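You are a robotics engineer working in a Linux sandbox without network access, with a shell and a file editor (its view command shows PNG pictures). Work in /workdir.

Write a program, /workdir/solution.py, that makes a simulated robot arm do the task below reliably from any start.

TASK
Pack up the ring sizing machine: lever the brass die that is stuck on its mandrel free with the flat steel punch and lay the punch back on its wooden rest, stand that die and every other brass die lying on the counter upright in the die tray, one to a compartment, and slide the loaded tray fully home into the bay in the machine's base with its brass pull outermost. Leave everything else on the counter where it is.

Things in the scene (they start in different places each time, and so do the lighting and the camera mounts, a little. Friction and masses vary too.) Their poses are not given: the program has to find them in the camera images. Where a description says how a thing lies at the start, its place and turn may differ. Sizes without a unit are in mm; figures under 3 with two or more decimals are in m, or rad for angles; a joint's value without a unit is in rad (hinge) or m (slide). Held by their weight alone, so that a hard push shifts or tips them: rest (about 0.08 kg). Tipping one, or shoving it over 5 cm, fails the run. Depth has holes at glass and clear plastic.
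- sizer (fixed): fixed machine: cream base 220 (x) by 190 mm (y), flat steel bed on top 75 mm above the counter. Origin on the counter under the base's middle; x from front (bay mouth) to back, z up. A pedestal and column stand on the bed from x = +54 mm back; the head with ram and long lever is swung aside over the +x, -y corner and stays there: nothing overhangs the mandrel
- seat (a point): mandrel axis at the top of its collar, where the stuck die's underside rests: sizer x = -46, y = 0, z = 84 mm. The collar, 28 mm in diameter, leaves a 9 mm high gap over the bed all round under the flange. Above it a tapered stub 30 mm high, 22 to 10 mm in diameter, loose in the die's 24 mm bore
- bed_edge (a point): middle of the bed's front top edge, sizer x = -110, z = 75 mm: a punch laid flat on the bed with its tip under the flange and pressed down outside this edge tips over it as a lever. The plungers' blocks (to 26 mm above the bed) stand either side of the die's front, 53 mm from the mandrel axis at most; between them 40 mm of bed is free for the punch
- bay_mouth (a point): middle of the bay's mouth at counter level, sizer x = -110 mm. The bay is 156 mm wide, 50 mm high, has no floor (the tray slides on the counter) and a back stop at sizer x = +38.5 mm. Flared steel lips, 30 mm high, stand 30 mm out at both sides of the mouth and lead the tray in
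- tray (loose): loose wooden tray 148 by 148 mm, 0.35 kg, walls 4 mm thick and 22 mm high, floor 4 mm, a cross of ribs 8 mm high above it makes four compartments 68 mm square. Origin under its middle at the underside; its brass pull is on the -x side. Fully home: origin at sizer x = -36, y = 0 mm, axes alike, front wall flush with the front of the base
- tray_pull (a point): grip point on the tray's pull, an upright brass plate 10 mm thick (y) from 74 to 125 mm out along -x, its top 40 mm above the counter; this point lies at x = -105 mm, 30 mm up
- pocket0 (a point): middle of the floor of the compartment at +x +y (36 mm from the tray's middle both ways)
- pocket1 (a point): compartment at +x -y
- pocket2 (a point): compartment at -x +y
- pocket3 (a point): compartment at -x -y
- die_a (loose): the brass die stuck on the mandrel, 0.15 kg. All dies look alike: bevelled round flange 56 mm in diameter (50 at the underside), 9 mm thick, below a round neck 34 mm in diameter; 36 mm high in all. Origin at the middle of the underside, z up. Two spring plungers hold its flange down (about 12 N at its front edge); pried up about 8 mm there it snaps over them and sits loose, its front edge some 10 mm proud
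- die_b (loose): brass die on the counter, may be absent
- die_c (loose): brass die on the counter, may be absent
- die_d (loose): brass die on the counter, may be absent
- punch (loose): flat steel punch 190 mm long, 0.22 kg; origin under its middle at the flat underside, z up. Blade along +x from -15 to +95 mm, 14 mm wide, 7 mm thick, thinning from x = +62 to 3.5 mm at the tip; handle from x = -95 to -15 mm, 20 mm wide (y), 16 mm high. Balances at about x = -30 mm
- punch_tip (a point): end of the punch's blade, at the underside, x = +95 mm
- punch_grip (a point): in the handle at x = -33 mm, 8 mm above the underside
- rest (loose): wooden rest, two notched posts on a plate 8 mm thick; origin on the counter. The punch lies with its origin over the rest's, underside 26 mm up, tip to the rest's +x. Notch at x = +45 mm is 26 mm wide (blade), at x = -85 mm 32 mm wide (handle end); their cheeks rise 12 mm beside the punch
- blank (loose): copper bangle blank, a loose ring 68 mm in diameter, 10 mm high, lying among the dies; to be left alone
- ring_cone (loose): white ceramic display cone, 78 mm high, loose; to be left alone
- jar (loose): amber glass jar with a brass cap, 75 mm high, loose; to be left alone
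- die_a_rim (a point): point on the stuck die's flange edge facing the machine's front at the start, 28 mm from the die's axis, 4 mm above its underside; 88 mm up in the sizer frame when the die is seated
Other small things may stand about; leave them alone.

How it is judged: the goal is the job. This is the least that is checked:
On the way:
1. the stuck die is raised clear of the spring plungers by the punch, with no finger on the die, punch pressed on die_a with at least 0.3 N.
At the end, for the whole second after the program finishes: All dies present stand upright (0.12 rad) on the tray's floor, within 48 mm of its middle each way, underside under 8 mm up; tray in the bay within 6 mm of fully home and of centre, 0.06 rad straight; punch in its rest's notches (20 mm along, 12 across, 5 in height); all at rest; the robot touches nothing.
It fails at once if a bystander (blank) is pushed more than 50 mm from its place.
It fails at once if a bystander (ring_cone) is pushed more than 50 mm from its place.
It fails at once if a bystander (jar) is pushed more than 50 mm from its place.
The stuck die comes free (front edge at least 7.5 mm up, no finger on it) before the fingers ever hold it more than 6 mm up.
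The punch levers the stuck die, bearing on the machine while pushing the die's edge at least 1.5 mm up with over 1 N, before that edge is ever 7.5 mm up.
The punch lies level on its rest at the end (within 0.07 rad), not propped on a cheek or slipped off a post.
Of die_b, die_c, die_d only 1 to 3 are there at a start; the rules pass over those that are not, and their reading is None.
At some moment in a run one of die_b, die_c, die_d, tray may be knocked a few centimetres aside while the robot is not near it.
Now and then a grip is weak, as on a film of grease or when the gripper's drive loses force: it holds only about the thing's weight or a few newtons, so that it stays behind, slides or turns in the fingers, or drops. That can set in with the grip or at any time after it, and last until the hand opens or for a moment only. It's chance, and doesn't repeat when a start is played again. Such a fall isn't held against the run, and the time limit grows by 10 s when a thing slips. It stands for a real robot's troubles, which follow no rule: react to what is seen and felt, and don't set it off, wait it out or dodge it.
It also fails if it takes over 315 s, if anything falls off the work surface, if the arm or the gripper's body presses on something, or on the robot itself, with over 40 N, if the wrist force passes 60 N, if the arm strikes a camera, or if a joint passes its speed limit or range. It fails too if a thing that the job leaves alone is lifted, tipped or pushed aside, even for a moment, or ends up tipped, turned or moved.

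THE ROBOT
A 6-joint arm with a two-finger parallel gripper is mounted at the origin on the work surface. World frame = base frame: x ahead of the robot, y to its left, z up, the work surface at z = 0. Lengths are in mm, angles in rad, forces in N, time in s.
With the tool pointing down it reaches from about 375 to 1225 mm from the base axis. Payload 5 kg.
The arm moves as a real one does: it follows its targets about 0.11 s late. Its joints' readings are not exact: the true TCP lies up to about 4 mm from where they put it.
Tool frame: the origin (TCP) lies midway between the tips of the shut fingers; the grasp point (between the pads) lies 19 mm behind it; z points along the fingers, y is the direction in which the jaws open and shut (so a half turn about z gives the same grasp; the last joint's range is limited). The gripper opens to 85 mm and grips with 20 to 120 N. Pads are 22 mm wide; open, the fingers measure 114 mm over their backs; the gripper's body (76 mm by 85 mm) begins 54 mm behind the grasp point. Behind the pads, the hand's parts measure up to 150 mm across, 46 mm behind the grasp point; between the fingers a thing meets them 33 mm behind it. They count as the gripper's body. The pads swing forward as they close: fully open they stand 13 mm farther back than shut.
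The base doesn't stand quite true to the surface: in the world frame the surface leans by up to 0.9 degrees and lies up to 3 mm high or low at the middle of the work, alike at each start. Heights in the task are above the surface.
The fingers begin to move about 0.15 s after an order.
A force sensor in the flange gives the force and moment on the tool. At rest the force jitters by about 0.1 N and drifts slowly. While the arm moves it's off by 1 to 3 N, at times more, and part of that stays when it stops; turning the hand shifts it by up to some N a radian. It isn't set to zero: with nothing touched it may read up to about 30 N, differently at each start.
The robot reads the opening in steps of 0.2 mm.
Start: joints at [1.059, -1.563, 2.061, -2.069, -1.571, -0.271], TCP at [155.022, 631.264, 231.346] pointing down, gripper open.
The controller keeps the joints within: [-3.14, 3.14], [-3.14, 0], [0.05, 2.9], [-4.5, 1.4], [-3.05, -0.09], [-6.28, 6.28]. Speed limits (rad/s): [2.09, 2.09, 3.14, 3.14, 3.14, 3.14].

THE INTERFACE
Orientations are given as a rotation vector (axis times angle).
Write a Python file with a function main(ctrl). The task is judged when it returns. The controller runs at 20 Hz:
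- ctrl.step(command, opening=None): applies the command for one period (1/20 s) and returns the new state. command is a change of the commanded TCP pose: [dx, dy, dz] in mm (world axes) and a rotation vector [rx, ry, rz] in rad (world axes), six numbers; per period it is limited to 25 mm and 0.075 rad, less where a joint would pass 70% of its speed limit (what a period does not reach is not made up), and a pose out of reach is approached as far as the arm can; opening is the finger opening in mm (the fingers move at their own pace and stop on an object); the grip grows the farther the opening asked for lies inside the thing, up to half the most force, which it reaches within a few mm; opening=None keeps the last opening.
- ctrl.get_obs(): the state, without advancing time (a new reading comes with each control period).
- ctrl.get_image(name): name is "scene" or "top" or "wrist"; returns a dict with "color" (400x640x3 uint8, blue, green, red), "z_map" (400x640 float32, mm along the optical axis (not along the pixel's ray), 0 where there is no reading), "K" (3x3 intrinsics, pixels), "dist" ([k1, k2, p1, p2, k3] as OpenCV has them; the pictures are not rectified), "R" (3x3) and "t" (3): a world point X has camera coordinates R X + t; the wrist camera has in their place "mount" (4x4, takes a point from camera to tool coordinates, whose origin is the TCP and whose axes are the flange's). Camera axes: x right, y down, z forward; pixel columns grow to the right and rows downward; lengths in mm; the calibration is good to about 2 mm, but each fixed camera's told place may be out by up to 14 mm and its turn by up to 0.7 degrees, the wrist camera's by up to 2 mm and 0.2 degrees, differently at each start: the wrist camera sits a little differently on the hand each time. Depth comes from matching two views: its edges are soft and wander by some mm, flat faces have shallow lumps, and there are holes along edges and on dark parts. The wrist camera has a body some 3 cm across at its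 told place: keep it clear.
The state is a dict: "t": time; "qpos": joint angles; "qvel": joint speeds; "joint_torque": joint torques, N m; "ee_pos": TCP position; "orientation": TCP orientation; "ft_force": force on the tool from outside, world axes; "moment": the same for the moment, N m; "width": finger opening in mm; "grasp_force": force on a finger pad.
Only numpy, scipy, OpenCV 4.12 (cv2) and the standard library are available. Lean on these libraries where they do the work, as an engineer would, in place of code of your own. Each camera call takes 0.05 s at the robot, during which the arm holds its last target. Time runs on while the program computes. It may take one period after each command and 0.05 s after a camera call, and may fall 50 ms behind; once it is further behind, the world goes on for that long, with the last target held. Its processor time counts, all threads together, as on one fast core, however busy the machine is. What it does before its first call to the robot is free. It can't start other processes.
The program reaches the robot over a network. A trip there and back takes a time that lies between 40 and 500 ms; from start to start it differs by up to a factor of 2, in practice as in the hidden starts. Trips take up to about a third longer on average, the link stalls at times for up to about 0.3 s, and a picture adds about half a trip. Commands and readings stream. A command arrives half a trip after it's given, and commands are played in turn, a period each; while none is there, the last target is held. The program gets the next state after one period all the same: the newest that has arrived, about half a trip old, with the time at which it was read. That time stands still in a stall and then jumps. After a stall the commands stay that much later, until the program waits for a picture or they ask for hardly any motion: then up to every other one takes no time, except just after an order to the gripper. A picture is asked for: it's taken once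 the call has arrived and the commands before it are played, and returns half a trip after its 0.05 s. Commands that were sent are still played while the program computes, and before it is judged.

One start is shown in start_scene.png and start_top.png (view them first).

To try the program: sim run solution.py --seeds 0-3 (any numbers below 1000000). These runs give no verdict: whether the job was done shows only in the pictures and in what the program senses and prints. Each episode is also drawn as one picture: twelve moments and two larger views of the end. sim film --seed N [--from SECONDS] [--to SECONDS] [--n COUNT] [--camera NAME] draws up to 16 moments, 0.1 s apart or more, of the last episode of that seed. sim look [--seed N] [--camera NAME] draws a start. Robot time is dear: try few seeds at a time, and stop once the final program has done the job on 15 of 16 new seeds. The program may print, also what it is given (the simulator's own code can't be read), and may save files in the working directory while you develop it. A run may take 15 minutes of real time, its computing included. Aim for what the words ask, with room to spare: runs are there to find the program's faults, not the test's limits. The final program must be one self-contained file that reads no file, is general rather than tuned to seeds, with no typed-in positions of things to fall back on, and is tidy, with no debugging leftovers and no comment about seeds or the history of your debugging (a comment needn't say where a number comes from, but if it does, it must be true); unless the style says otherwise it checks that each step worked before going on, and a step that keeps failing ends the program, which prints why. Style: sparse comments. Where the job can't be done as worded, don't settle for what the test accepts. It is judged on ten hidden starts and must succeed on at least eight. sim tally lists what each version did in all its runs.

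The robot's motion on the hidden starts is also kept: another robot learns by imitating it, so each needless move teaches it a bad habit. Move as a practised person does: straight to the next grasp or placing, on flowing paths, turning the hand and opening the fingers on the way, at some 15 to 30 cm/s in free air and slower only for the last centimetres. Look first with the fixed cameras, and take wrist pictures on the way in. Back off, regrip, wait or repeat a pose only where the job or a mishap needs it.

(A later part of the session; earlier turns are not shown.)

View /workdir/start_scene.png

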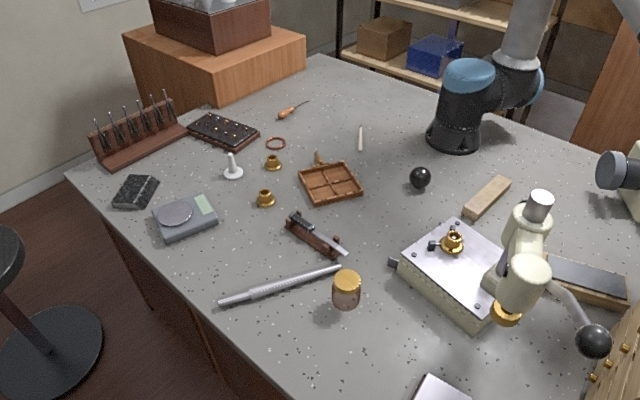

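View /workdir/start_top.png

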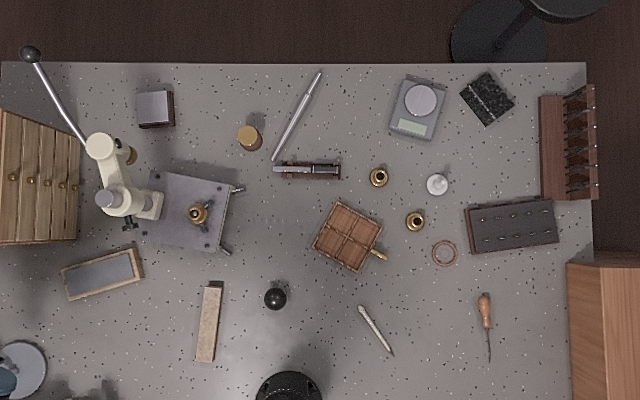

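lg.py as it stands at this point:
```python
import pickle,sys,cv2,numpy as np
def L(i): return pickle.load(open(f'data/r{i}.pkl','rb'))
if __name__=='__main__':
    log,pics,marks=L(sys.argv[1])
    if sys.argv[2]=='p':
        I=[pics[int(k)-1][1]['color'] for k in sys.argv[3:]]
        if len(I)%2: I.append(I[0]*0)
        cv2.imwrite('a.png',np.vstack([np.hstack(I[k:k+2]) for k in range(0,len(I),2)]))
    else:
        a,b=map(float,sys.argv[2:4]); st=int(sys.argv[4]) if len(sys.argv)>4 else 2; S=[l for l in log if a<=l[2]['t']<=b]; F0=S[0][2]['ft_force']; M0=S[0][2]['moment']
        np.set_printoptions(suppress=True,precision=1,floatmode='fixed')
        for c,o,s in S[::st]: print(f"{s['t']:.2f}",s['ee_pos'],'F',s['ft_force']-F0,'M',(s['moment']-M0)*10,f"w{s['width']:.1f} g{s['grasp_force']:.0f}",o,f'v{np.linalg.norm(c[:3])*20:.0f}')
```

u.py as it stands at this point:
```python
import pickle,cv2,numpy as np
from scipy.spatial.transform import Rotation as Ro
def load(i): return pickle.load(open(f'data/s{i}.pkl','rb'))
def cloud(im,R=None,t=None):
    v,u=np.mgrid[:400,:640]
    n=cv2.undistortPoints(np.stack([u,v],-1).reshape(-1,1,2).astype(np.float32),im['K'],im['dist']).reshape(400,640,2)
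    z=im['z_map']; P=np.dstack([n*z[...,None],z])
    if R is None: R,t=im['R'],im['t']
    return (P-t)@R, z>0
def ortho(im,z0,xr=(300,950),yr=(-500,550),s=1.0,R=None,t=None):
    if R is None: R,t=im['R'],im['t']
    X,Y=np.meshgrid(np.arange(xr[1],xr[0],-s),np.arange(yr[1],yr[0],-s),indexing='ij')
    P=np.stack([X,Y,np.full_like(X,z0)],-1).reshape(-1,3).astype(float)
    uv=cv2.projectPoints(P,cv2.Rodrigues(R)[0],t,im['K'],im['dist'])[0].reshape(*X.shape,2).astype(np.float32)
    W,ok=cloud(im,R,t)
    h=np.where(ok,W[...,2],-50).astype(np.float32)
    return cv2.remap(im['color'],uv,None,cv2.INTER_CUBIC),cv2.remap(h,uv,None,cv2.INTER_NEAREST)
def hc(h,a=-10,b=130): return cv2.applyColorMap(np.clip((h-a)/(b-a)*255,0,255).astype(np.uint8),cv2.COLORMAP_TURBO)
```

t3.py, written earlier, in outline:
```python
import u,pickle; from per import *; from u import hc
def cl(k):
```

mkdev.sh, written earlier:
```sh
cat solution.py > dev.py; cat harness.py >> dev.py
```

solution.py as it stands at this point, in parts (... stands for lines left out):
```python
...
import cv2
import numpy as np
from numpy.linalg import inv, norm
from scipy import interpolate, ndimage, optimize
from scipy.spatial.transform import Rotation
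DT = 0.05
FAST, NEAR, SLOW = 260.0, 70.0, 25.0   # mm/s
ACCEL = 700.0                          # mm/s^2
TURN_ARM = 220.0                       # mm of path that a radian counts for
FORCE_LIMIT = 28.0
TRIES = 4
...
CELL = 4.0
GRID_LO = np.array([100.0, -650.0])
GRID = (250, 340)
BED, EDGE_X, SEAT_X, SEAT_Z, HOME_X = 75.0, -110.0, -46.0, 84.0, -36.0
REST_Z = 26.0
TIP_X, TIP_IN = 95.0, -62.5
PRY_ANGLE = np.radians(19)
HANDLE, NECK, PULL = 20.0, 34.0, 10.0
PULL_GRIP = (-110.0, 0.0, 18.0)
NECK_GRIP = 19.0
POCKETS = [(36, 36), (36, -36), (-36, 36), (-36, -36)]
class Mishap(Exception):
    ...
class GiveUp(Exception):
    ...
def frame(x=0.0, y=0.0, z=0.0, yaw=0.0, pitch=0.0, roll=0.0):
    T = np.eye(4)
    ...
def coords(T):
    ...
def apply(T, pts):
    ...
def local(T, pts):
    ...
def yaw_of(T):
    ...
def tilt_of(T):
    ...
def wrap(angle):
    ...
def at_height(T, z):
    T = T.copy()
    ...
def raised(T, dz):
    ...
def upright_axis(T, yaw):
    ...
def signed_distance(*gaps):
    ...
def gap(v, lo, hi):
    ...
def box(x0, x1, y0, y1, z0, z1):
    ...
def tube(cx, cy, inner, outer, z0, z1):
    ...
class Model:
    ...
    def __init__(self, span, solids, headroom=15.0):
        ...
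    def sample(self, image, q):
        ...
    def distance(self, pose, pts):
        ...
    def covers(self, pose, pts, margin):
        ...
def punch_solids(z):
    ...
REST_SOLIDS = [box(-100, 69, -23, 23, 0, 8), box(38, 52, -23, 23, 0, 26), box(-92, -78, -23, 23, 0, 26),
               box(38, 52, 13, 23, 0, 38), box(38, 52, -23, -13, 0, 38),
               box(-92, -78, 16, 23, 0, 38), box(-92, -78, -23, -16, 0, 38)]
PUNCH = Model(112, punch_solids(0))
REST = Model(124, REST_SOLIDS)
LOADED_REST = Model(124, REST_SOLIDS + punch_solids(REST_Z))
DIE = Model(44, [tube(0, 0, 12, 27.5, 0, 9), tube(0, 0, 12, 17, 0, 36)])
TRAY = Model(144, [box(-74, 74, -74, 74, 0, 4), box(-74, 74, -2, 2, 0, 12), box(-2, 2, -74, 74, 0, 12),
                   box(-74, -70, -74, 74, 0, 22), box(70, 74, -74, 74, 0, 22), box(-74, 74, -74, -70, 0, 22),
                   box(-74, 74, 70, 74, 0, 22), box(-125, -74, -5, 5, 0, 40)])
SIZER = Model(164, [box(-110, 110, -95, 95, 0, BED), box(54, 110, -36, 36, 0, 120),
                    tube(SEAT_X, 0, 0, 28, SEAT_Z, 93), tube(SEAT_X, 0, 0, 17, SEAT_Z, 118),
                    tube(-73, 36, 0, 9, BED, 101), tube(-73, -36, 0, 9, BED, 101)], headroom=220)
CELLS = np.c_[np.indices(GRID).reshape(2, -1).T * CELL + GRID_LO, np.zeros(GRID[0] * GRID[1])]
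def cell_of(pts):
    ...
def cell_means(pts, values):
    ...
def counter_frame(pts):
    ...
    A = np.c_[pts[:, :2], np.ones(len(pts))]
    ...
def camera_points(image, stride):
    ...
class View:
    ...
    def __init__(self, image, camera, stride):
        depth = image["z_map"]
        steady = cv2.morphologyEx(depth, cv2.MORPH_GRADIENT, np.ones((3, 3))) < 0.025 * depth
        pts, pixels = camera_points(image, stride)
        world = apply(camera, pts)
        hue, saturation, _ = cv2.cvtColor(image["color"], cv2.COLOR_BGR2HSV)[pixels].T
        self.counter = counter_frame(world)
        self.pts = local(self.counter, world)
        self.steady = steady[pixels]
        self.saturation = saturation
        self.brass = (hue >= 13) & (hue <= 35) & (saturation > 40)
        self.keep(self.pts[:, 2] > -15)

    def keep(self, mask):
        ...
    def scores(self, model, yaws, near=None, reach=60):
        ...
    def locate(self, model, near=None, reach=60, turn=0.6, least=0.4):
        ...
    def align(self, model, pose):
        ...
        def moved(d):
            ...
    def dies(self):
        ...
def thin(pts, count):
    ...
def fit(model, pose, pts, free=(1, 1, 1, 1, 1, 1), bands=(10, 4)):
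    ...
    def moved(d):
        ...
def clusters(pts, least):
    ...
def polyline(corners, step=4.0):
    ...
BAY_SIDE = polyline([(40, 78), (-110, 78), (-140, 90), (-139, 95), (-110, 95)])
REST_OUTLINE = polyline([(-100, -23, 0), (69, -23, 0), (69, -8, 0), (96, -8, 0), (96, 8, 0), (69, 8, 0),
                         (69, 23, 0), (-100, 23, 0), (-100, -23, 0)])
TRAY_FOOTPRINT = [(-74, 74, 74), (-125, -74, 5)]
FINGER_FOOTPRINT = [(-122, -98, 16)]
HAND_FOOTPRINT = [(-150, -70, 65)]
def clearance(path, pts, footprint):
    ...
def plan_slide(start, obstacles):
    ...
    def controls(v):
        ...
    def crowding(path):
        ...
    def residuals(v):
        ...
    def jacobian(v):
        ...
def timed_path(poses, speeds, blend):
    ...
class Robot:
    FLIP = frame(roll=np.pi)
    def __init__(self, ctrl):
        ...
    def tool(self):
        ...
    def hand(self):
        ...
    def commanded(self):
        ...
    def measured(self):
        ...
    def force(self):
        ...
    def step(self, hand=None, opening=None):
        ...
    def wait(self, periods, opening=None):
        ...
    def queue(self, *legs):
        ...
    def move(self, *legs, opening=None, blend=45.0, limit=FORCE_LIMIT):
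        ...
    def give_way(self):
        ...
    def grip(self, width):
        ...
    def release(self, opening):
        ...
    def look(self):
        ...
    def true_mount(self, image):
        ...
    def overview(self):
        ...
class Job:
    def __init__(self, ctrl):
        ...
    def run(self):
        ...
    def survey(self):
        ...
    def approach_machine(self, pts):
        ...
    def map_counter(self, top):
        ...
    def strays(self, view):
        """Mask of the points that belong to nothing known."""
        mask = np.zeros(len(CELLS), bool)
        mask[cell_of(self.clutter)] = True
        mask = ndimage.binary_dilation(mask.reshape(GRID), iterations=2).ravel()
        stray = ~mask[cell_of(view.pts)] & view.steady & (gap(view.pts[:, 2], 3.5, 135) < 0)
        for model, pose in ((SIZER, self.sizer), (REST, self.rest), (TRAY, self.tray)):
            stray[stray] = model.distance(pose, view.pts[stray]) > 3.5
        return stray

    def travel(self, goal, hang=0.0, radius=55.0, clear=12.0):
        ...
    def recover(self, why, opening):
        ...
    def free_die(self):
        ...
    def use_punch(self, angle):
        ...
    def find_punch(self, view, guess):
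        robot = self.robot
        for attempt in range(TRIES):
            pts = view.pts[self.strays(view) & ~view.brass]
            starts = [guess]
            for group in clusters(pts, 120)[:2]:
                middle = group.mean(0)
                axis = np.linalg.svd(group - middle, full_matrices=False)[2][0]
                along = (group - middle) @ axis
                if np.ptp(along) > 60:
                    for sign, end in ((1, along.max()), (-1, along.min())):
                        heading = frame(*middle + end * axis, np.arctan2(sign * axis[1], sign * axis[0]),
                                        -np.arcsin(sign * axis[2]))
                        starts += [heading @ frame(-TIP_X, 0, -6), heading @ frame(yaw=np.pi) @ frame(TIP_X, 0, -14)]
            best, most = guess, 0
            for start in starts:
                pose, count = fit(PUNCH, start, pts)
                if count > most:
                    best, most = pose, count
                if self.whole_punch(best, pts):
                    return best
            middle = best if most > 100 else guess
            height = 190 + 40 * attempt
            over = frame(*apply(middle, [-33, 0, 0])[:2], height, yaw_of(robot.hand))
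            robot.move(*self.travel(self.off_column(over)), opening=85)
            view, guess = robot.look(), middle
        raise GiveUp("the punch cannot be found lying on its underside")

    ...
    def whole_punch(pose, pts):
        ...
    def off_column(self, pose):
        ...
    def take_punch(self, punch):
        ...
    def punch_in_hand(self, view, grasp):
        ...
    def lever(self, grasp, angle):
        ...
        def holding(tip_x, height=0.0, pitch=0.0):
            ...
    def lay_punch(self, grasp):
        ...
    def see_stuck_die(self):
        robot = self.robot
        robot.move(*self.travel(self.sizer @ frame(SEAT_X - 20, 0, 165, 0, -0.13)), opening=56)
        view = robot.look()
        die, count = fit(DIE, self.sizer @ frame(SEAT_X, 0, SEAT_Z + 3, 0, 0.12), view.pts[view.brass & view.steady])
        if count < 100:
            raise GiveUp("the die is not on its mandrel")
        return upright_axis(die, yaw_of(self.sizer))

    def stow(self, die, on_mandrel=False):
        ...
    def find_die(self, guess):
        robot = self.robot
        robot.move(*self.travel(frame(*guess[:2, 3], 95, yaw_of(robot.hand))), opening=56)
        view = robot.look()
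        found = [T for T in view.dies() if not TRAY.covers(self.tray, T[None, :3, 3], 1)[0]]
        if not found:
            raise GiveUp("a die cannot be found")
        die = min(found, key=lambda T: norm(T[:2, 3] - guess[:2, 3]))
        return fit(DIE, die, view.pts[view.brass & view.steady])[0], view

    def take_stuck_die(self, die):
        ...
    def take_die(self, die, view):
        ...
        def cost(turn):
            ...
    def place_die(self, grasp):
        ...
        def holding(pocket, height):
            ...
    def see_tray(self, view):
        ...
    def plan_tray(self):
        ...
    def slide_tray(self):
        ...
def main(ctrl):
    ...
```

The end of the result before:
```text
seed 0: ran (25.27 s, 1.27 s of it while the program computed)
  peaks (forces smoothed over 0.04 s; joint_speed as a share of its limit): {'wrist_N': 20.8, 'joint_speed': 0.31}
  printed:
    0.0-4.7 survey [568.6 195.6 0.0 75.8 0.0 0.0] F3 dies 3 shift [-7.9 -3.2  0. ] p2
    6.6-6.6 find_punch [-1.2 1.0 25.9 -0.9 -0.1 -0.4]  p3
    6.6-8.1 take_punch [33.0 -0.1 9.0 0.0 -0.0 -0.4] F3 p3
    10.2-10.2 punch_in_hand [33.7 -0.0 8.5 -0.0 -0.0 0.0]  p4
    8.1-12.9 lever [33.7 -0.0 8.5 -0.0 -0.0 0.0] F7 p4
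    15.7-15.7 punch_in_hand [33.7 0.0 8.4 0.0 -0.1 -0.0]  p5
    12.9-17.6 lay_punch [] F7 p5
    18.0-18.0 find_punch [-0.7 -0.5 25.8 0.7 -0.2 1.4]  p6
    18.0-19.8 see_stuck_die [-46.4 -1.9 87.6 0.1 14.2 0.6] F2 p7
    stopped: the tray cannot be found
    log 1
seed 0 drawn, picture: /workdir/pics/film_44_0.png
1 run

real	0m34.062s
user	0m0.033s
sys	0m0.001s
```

```bash
cd /workdir; python3 lg.py 1 20.3 21.6 1; python3 lg.py 1 22 26 3; cat > rp.py <<'E'
from lg import L; import solution as s, numpy as np
class C:
    def __init__(c,p): c.p=p
    def get_obs(c): return c.p[2]
    def get_image(c,n): return c.p[1]
    def step(c,*a): return c.p[2]
def view(run,k):
    log,pics,_=L(run); c=C(pics[1]); r=s.Robot(c); r.look(); c.p=pics[k-1]; return r.look(),r
def show(T): c=s.coords(T); c[3:]=np.degrees(c[3:]); return c.round(1)
E
python3 - <<'E'
from rp import *; from u import hc; import cv2
v,r=view(1,8); print(show(r.measured)); g=s.frame(473,-42,0,1.487)
m,c=v.scores(s.TRAY,1.487+np.arange(-.6,.61,.1),g,70); print(m.max(),np.unravel_index(m.argmax(),m.shape),c, m[6,17,17])
p=v.pts[v.pts[:,2]<55]; h,seen=s.cell_means(p,p[:,2]); I=hc(h,-5,45); I[~seen]=0
cv2.imwrite('a.png',np.hstack([cv2.resize(I[60:140,110:190],(640,640),interpolation=0),cv2.resize(L(1)[1][7][1]['color'],(1024,640))]))
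E
```

View /workdir/a.png

```text
20.32 [554.8 137.7 155.6] F [0.0 0.0 0.0] M [0.0 0.0 0.0] w55.9 g0 48 v102
20.37 [556.0 141.0 149.7] F [-1.0 -0.8  0.3] M [0.1 0.1 0.0] w55.9 g0 48 v80
20.41 [557.0 144.0 144.2] F [-0.5  1.1 -1.3] M [ 0.7 -0.3 -0.0] w51.3 g0 48 v69
20.45 [557.8 146.6 138.7] F [-0.9  1.4 -1.5] M [ 0.9 -0.3 -0.1] w48.2 g0 48 v57
20.49 [558.4 148.8 133.4] F [-1.3  0.7 -1.6] M [ 0.7 -0.2 -0.0] w48.0 g0 48 v36
20.57 [559.0 151.2 125.8] F [-0.5  0.8 -1.3] M [ 0.7 -0.1 -0.0] w48.0 g0 48 v14
20.62 [559.3 152.1 121.8] F [ 0.2  0.5 -1.7] M [ 0.5 -0.2 -0.1] w48.0 g0 48 v3
20.67 [559.5 152.7 118.3] F [-0.2  0.7 -1.8] M [ 0.5 -0.1 -0.0] w48.0 g0 24.0 v0
20.69 [559.6 153.0 116.8] F [ 0.0  0.5 -1.5] M [0.3 0.1 0.0] w48.0 g0 24.0 v0
20.73 [559.6 153.2 115.1] F [-0.6  0.7 -1.8] M [ 0.4 -0.2 -0.1] w48.0 g0 24.0 v0
20.79 [559.7 153.6 112.9] F [-0.7  0.3 -1.0] M [ 0.4 -0.0 -0.0] w48.0 g0 24.0 v0
20.86 [559.8 153.7 112.0] F [-0.6  0.0 -0.7] M [0.3 0.0 0.0] w48.0 g0 24.0 v0
20.92 [559.8 153.7 111.8] F [-1.1  0.4 -1.0] M [ 0.2  0.0 -0.0] w48.0 g0 24.0 v0
20.94 [559.8 153.7 111.7] F [-0.8  0.1 -1.1] M [0.2 0.0 0.0] w46.6 g0 24.0 v0
21.02 [559.9 153.8 111.7] F [-7.6  6.5  5.7] M [20.3 19.7  3.1] w36.0 g4 24.0 v0
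21.04 [559.7 153.9 111.7] F [-16.3   1.5  25.1] M [15.7 40.7  4.7] w32.6 g32 24.0 v0
21.07 [559.7 153.9 111.9] F [-14.6   0.9  16.6] M [10.0 40.1  5.2] w31.7 g58 24.0 v0
21.15 [559.7 153.9 111.9] F [-13.2   1.0  15.0] M [ 9.2 36.0  4.9] w31.7 g58 24.0 v0
21.21 [559.7 153.9 111.9] F [-13.3   0.9  14.7] M [ 9.2 35.5  4.9] w31.7 g58 None v6
21.24 [559.7 153.9 111.9] F [-13.2   0.8  14.8] M [ 9.1 35.5  4.9] w31.7 g58 None v23
21.32 [559.7 153.9 111.9] F [-13.1   1.1  14.4] M [ 9.1 35.3  4.8] w31.7 g58 None v47
21.36 [559.7 153.9 111.9] F [-13.1   1.0  14.8] M [ 9.2 35.3  4.8] w31.7 g58 None v69
21.42 [559.7 153.9 111.9] F [-11.9   1.2  12.2] M [ 8.2 31.9  4.4] w31.5 g58 None v92
21.47 [559.5 153.9 112.1] F [-9.2  2.6  4.3] M [ 9.7 24.2  3.4] w31.5 g59 None v121
21.52 [559.3 154.0 112.7] F [-6.9  5.1 -1.3] M [14.3 18.1  2.6] w31.5 g59 None v148
21.57 [559.3 153.8 114.5] F [-0.2  0.7 -3.8] M [-0.6 -0.1 -0.0] w31.5 g60 None v151
22.06 [559.7 152.5 159.7] F [0.0 0.0 0.0] M [0.0 0.0 0.0] w31.5 g60 None v176
22.15 [558.7 149.1 159.8] F [ 0.3  0.9 -1.1] M [ 0.7 -0.1 -0.0] w31.5 g60 None v251
22.35 [552.8 124.8 159.3] F [-0.9 -2.0 -0.5] M [-5.6  1.3 -0.1] w31.5 g60 None v254
22.52 [550.0 112.7 159.2] F [0.8 4.2 0.2] M [ 2.8 -0.5 -0.1] w31.5 g60 None v254
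22.66 [543.3  84.4 158.5] F [-0.7 -0.0  0.6] M [-2.4  0.9 -0.0] w31.5 g60 None v255
22.82 [534.4  46.1 153.8] F [0.4 0.3 0.3] M [-4.0  1.4 -0.1] w31.5 g60 None v255
22.97 [526.2  11.1 141.4] F [-1.8 -0.9  0.3] M [-5.3  1.6 -0.1] w31.5 g60 None v196
23.12 [518.4 -21.8 123.6] F [-0.8  0.4  0.7] M [-6.0  2.1 -0.2] w31.5 g60 None v92
23.26 [511.2 -51.9 106.1] F [-0.9 -0.7  1.0] M [-7.6  2.5 -0.2] w31.5 g60 None v8
23.42 [504.8 -78.5  90.5] F [-0.2 -1.1  0.7] M [-9.5  3.0 -0.3] w31.5 g60 None v0
[501.3 -93.3  82.3  75.8 -21.8  -0.7]
0.3994922 (np.int64(10), np.int64(26), np.int64(26)) [ 404. -110.] 0.2709227
```

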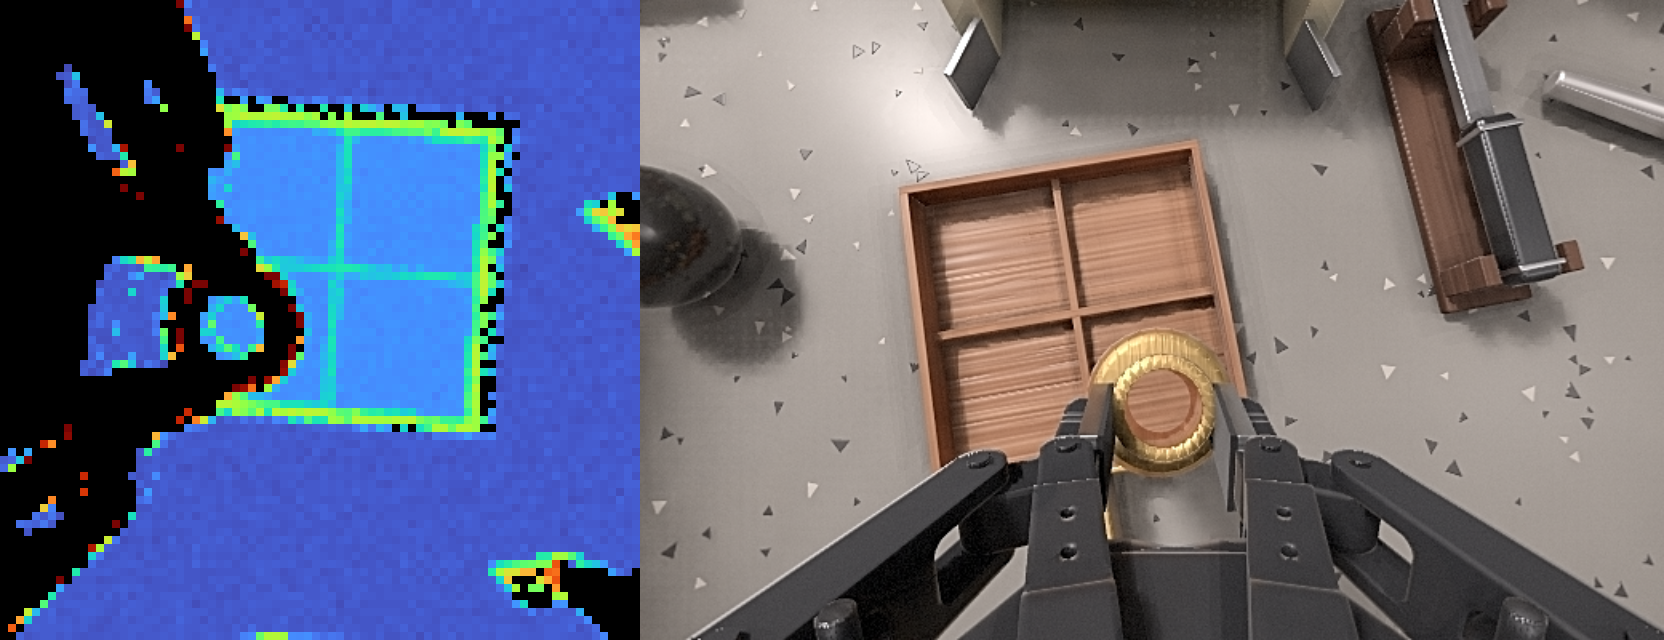

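```bash
cd /workdir; python3 - <<'E'
s=open('solution.py').read()
def rep(a,b,n=1):
    global s
    assert s.count(a)>=1,a
    s=s.replace(a,b)
rep('''        self.keep(self.pts[:, 2] > -15)
''','''        # Depth is smeared behind the outlines of the hand and of what it holds.
        nearest = cv2.erode(np.where(depth > 0, depth, np.float32(1e4)), np.ones((7, 7)))[pixels]
        smeared = (nearest < 190) & (depth[pixels] > nearest + 12) & ~self.steady
        self.keep((self.pts[:, 2] > -15) & ~smeared)
''')
open('solution.py','w').write(s)
E
python3 - <<'E'
from rp import *; from u import hc; import cv2; from numpy.linalg import inv; from t3 import plot
v,r=view(1,8); g=s.frame(473,-42,0,1.487)
m,c=v.scores(s.TRAY,1.487+np.arange(-.6,.61,.1),g,70); print(m.max(),show(v.locate(s.TRAY,g)))
for k in (3,4,5,6): print(k,show(view(1,k)[0].locate(s.TRAY,g)))
S=view(1,2)[0].locate(s.SIZER,s.frame(570,195,0,1.32),40,.1); print(show(S)); I=[]
for run in (0,1):
  v,r=view(run,7); print(show(v.align(s.SIZER,S)))
  d,n=s.fit(s.DIE,S@s.frame(-46,0,87,0,.12),v.pts[v.brass&v.steady]); print(show(inv(S)@d),n,(v.brass&v.steady).sum())
  I.append(plot(v.pts[v.steady&(v.pts[:,2]>78)]-[0,0,70],s.coords(S)[[0,1,3]],(-90,-10),(-50,50),60,7))
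cv2.imwrite('a.png',np.hstack(I))
E
```

View /workdir/a.png

```text
0.6465301 [472.5 -43.3   0.   85.2   0.    0. ]
3 [473.6 -42.4   0.   85.6   0.    0. ]
4 [473.3 -42.5   0.   85.3   0.    0. ]
5 [473.7 -42.5   0.   85.7   0.    0. ]
6 [473.3 -42.4   0.   85.6   0.    0. ]
[568.6 195.5   0.   75.8   0.    0. ]
[568.4 194.9   0.   75.8   0.    0. ]
[-47.7   0.6  87.7   0.   13.7  -0.4] 413 3130
[568.1 195.2   0.   75.8   0.    0. ]
[-46.4  -1.9  87.6  -0.   14.2   0.6] 425 3162
```

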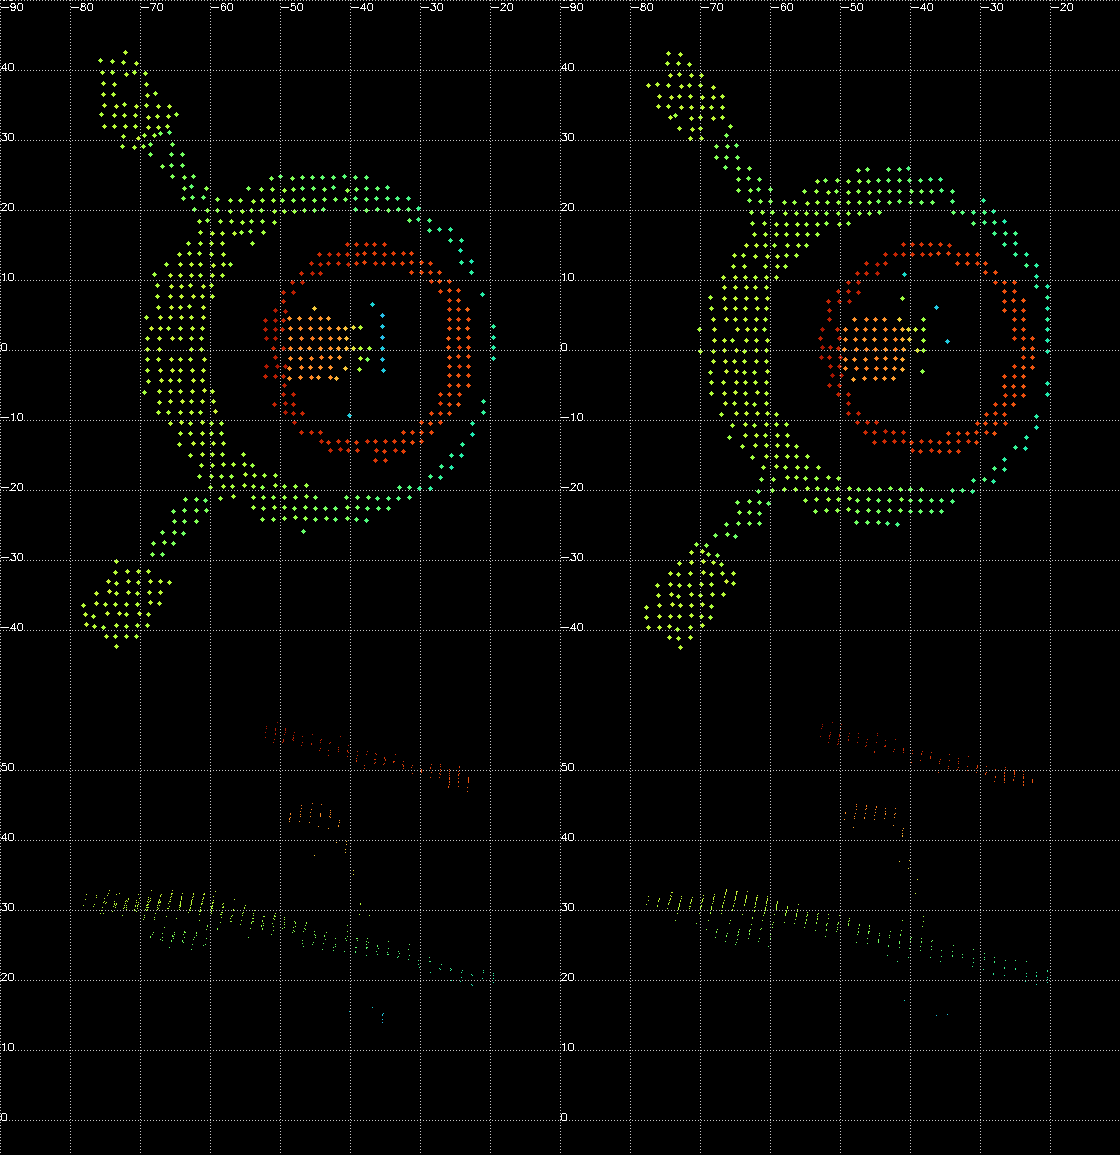

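```bash
cd /workdir; python3 - <<'E'
from rp import *; from numpy.linalg import inv
S=view(1,2)[0].locate(s.SIZER,s.frame(570,195,0,1.32),40,.1)
for run in (0,1):
  v,r=view(run,7)
  for dy in(-3,0,3):
    d,n=s.fit(s.DIE,S@s.frame(-46+dy,dy,87,0,.12),v.pts[v.brass]); print(show(inv(S)@d),n)
  v,r=view(run,8)
  for dy in(-3,0,3):
    d,n=s.fit(s.DIE,r.measured@s.frame(-7+dy,dy,-19,0,.37),v.pts[v.brass]); print('hand',show(inv(r.measured)@d),n)
  v,r=view(run,3); R=v.locate(s.LOADED_REST,s.frame(688,9,0,1.5))
  for dy in(-3,0,3):
    p=v.pts[(s.REST.distance(R,v.pts)>3.5)&(v.pts[:,2]>4)]
    d,n=s.fit(s.PUNCH,R@s.frame(dy,dy,26),p); print('punch',show(inv(R)@d),n)
E
```

```text
[-45.7  -0.1  87.2   0.   14.2  -0.2] 758
[-45.7  -0.1  87.2   0.   14.2  -0.2] 758
[-45.7  -0.1  87.2  -0.   14.2  -0.2] 758
hand [ -5.9   0.5 -21.2   0.   21.4   0.5] 786
hand [ -5.9   0.5 -21.2   0.   21.4   0.5] 786
hand [ -5.9   0.5 -21.2  -0.   21.4   0.5] 786
punch [-1.   0.1 25.9 -0.3 -0.1 -0.2] 1354
punch [-0.9  0.1 25.9 -0.3 -0.1 -0.2] 1355
punch [-0.9  0.1 25.9 -0.3 -0.1  0. ] 1356
[-45.7   0.6  87.3  -0.   14.3   0.2] 762
[-45.7   0.6  87.3   0.   14.3   0.2] 762
[-45.7   0.6  87.3  -0.   14.3   0.2] 762
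hand [ -7.5   0.8 -20.8   0.   20.8   1.4] 791
hand [ -7.5   0.8 -20.8  -0.   20.8   1.4] 791
hand [ -7.5   0.8 -20.8   0.   20.8   1.4] 791
punch [-1.1 -0.1 25.9 -0.1 -0.1  1.4] 1344
punch [-1.  -0.1 25.9 -0.  -0.1  1.4] 1345
punch [-0.9 -0.1 25.9 -0.1 -0.1  1.5] 1343
```

```bash
cd /workdir; python3 - <<'E'
s=open('solution.py').read()
def rep(a,b,n=1):
    global s
    assert s.count(a)>=1,a
    s=s.replace(a,b)
rep("view.pts[view.brass & view.steady]","view.pts[view.brass]")
rep("~mask[cell_of(view.pts)] & view.steady &","~mask[cell_of(view.pts)] &")
rep('''            pts = view.pts[self.strays(view) & ~view.brass]
''','''            steel = self.strays(view) & ~view.brass
            pts = view.pts[steel]
''')
rep("clusters(pts, 120)[:2]","clusters(view.pts[steel & view.steady], 120)[:2]")
open('solution.py','w').write(s)
E
sh mkdev.sh; time sim run dev.py --seeds 0-0
```

```text
seed 0: ran (58.66 s, 1.72 s of it while the program computed)
  peaks (forces smoothed over 0.04 s; joint_speed as a share of its limit): {'wrist_N': 10.36, 'joint_speed': 0.31}
  printed:
    0.0-4.6 survey [568.5 195.6 0.0 75.7 0.0 0.0] F3 dies 3 shift [-8.  -3.1  0. ] p2
    6.5-6.5 find_punch [-0.8 -0.0 25.9 -0.0 -0.2 0.6]  p3
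    6.5-8.0 take_punch [33.0 0.1 9.0 -0.0 0.0 0.6] F2 p3
    10.1-10.1 punch_in_hand [33.3 -0.0 8.5 -0.0 0.0 -0.0]  p4
    8.0-12.8 lever [33.3 -0.0 8.5 -0.0 0.0 -0.0] F6 p4
    15.6-15.6 punch_in_hand [33.0 0.0 8.5 0.0 0.0 0.0]  p5
    12.8-17.6 lay_punch [] F7 p5
    18.0-18.0 find_punch [0.1 0.5 25.8 -0.1 -0.2 0.6]  p6
    18.0-19.9 see_stuck_die [-45.7 0.5 87.2 0.2 14.4 0.7] F3 p7
    23.8-23.8 see_tray [-255.2 33.8 0.0 9.5 0.0 0.0]  p8
    21.2-25.2 place_die [] F7 p8
    25.2-27.4 find_die [578.6 -262.6 0.3 0.0 0.1 0.5] F3 p9
    30.9-30.9 see_tray [-253.8 34.2 0.0 9.6 0.0 0.0]  p10
    28.7-32.3 place_die [] F10 p10
    32.3-34.8 find_die [599.5 -350.1 0.2 -0.0 -0.1 0.3] F3 p11
    38.8-38.8 see_tray [-254.0 33.2 0.0 9.7 0.0 0.0]  p12
    36.1-40.1 place_die [] F10 p12
    40.1-42.8 find_die [408.6 -382.6 0.2 0.0 -0.1 0.4] F2 p13
    46.9-46.9 see_tray [-254.0 33.4 0.0 9.5 0.0 0.0]  p14
    44.2-48.3 place_die [] F11 p14
    50.0-50.0 see_tray [-254.9 33.9 0.0 9.7 0.0 0.0]  p15
    stopped: the tray cannot be found
    log 2
seed 0 drawn, picture: /workdir/pics/film_45_0.png
1 run

real	1m13.915s
user	0m0.023s
sys	0m0.012s
```

```bash
cd /workdir; python3 lg.py 2 p 9 10 12 14 15 16; python3 lg.py 2 50 58 4;  python3 lg.py 2 31.3 32.8 2
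```

View /workdir/a.png

View /workdir/pics/film_45_0.png

```text
50.17 [ 465.2 -133.2  109.1] F [0.0 0.0 0.0] M [0.0 0.0 0.0] w36.0 g0 None v6
50.38 [ 465.3 -133.2  108.9] F [0.3 0.1 0.3] M [0.2 0.1 0.0] w36.0 g0 None v122
50.58 [ 465.2 -136.1  102.6] F [0.3 0.5 1.4] M [ 0.7  0.1 -0.0] w36.0 g0 30 v202
50.73 [ 464.5 -143.9   84.1] F [0.3 1.2 1.8] M [ 0.2  0.0 -0.0] w33.5 g0 30 v122
50.98 [ 463.1 -152.5   44.6] F [-0.7  0.2 -1.2] M [-0.0  0.9  0.0] w30.0 g0 30 v18
51.17 [ 463.4 -152.9   26.3] F [-0.1  0.4 -0.3] M [ 0.2  0.3 -0.0] w30.0 g0 0.0 v0
51.37 [ 463.3 -152.7   17.2] F [ 0.4 -0.0 -0.3] M [ 0.1  0.1 -0.1] w30.0 g0 0.0 v0
51.58 [ 463.5 -152.8   16.8] F [3.0 0.1 0.5] M [-1.0 -9.6 -0.4] w10.4 g2 0.0 v0
51.78 [ 463.7 -152.9   16.9] F [0.5 1.1 3.7] M [ 2.4 -1.1 -0.5] w8.7 g61 None v16
51.97 [ 463.7 -152.9   17.0] F [-0.4 -0.0  3.3] M [-0.3  0.7 -0.2] w8.7 g61 None v91
52.17 [ 466.3 -149.1   17.2] F [-1.8 -1.2 -4.0] M [-3.1  3.7  2.3] w8.7 g60 None v91
52.38 [ 477.2 -135.1   17.9] F [-1.2 -1.6 -4.2] M [-3.4  1.4  1.3] w8.7 g60 None v78
52.58 [ 485.5 -120.1   18.1] F [ 0.2 -2.2 -3.5] M [-3.8  0.5  0.7] w8.7 g60 None v70
52.77 [ 491.0 -105.6   18.3] F [ 1.2 -0.5 -4.1] M [-4.0 -0.0  0.1] w8.7 g60 None v70
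52.98 [494.9 -92.1  18.4] F [ 0.3 -2.0 -2.8] M [-4.3 -0.1 -0.1] w8.7 g60 None v70
53.17 [498.4 -78.6  18.6] F [ 1.0 -2.0 -2.6] M [-4.4 -0.4 -0.1] w8.7 g60 None v70
53.38 [501.9 -64.4  18.8] F [-0.4 -1.0 -3.7] M [-4.1 -0.2 -0.1] w8.7 g60 None v70
53.58 [505.3 -50.8  19.0] F [-0.2 -1.4 -4.5] M [-4.1 -0.4 -0.1] w8.7 g60 None v70
53.77 [508.5 -38.4  19.1] F [-0.4 -1.4 -2.9] M [-4.0 -0.2 -0.1] w8.7 g60 None v70
53.97 [511.9 -24.9  19.3] F [ 0.8 -1.7 -3.7] M [-4.0 -0.6 -0.1] w8.7 g60 None v70
54.17 [515.6 -10.7  19.4] F [ 0.1 -2.0 -3.1] M [-3.9 -0.5 -0.0] w8.7 g60 None v70
54.38 [519.2   3.4  19.6] F [ 0.8 -1.5 -2.7] M [-3.7 -0.8 -0.2] w8.7 g60 None v66
54.57 [522.4  15.8  19.8] F [ 0.3 -2.0 -3.0] M [-4.0 -0.6 -0.1] w8.7 g60 None v46
54.78 [525.8  29.1  20.0] F [ 0.3 -1.6 -1.5] M [-4.1 -0.3 -0.2] w8.7 g60 None v27
54.98 [528.0  37.3  20.1] F [-0.2 -1.9 -1.1] M [-4.4  0.2 -0.1] w8.7 g60 None v20
55.18 [529.4  42.8  20.2] F [ 0.4 -2.4 -1.0] M [-5.0  0.2 -0.1] w8.7 g60 None v20
55.38 [530.4  46.7  20.2] F [ 0.4 -1.9 -0.2] M [-5.1  0.2 -0.1] w8.7 g60 None v18
55.58 [531.4  50.6  20.3] F [ 0.2 -2.3 -0.5] M [-5.3  0.3  0.1] w8.7 g60 30 v0
55.75 [532.1  53.2  20.3] F [ 0.2 -2.5 -0.0] M [-5.2  0.3  0.0] w8.7 g60 30 v0
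55.98 [532.3  53.9  20.3] F [ 0.2 -0.9 -0.1] M [-0.4  0.1  0.0] w20.6 g0 None v23
56.17 [532.2  53.9  20.4] F [ 0.5 -0.9 -0.3] M [-0.5 -0.0  0.0] w30.0 g0 None v157
56.38 [531.5  51.8  28.4] F [ 1.6  0.4 -1.1] M [ 0.2 -0.3 -0.1] w30.0 g0 None v224
56.58 [529.5  43.8  58.2] F [ 1.9 -0.6 -1.0] M [-0.1 -0.0 -0.0] w30.0 g0 None v87
56.78 [527.2  33.1  98.4] F [ 0.9 -1.4  1.1] M [-0.6  0.1 -0.1] w30.0 g0 None v0
31.31 [429.6 -91.1  79.9] F [0.0 0.0 0.0] M [0.0 0.0 0.0] w31.5 g60 None v122
31.43 [430.4 -88.3  76.9] F [-0.8 -0.3 -0.5] M [ 0.8 -0.3 -0.0] w31.5 g60 None v119
31.52 [431.5 -84.3  72.2] F [-1.3  0.3  1.8] M [ 0.1  0.1 -0.1] w31.5 g60 None v110
31.62 [432.8 -79.0  63.1] F [-0.9  0.5  1.0] M [ 1.0 -0.2 -0.1] w31.5 g59 None v88
31.72 [433.3 -76.1  51.8] F [-1.2  1.5 -0.1] M [ 0.9 -0.0 -0.1] w31.5 g59 None v45
31.82 [433.5 -75.4  40.9] F [0.3 0.8 0.0] M [ 0.4 -0.1 -0.1] w31.5 g60 None v23
31.82 [433.5 -75.4  40.9] F [0.3 0.8 0.0] M [ 0.4 -0.1 -0.1] w31.5 g60 None v2
32.02 [433.3 -75.0  27.0] F [-0.5  0.9 -0.0] M [ 0.5 -0.1 -0.1] w31.5 g60 46 v0
32.12 [433.4 -75.0  25.4] F [-0.5  0.5  0.5] M [ 0.3 -0.1 -0.1] w31.5 g60 46 v0
32.22 [433.5 -75.1  24.4] F [-0.7  0.5 -0.0] M [ 0.3 -0.0 -0.0] w31.5 g60 46 v0
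32.33 [433.5 -75.0  23.7] F [-0.8  0.5  0.0] M [ 0.4  0.0 -0.1] w31.5 g60 None v6
32.42 [433.5 -75.1  23.6] F [-0.8  0.8  1.8] M [ 0.5 -0.0 -0.1] w36.4 g0 None v53
32.52 [433.6 -75.1  23.6] F [-0.8  0.7  1.4] M [ 0.3 -0.0 -0.1] w46.0 g0 None v111
32.62 [433.6 -75.1  23.6] F [-0.7  0.4  1.4] M [ 0.3  0.0 -0.0] w46.0 g0 56 v116
32.71 [433.5 -75.1  24.0] F [-0.7  0.8  1.2] M [ 0.4 -0.0 -0.1] w46.0 g0 56 v111
32.80 [433.4 -75.1  26.9] F [-0.9  0.3  0.3] M [ 0.2 -0.0 -0.1] w46.0 g0 56 v131
```

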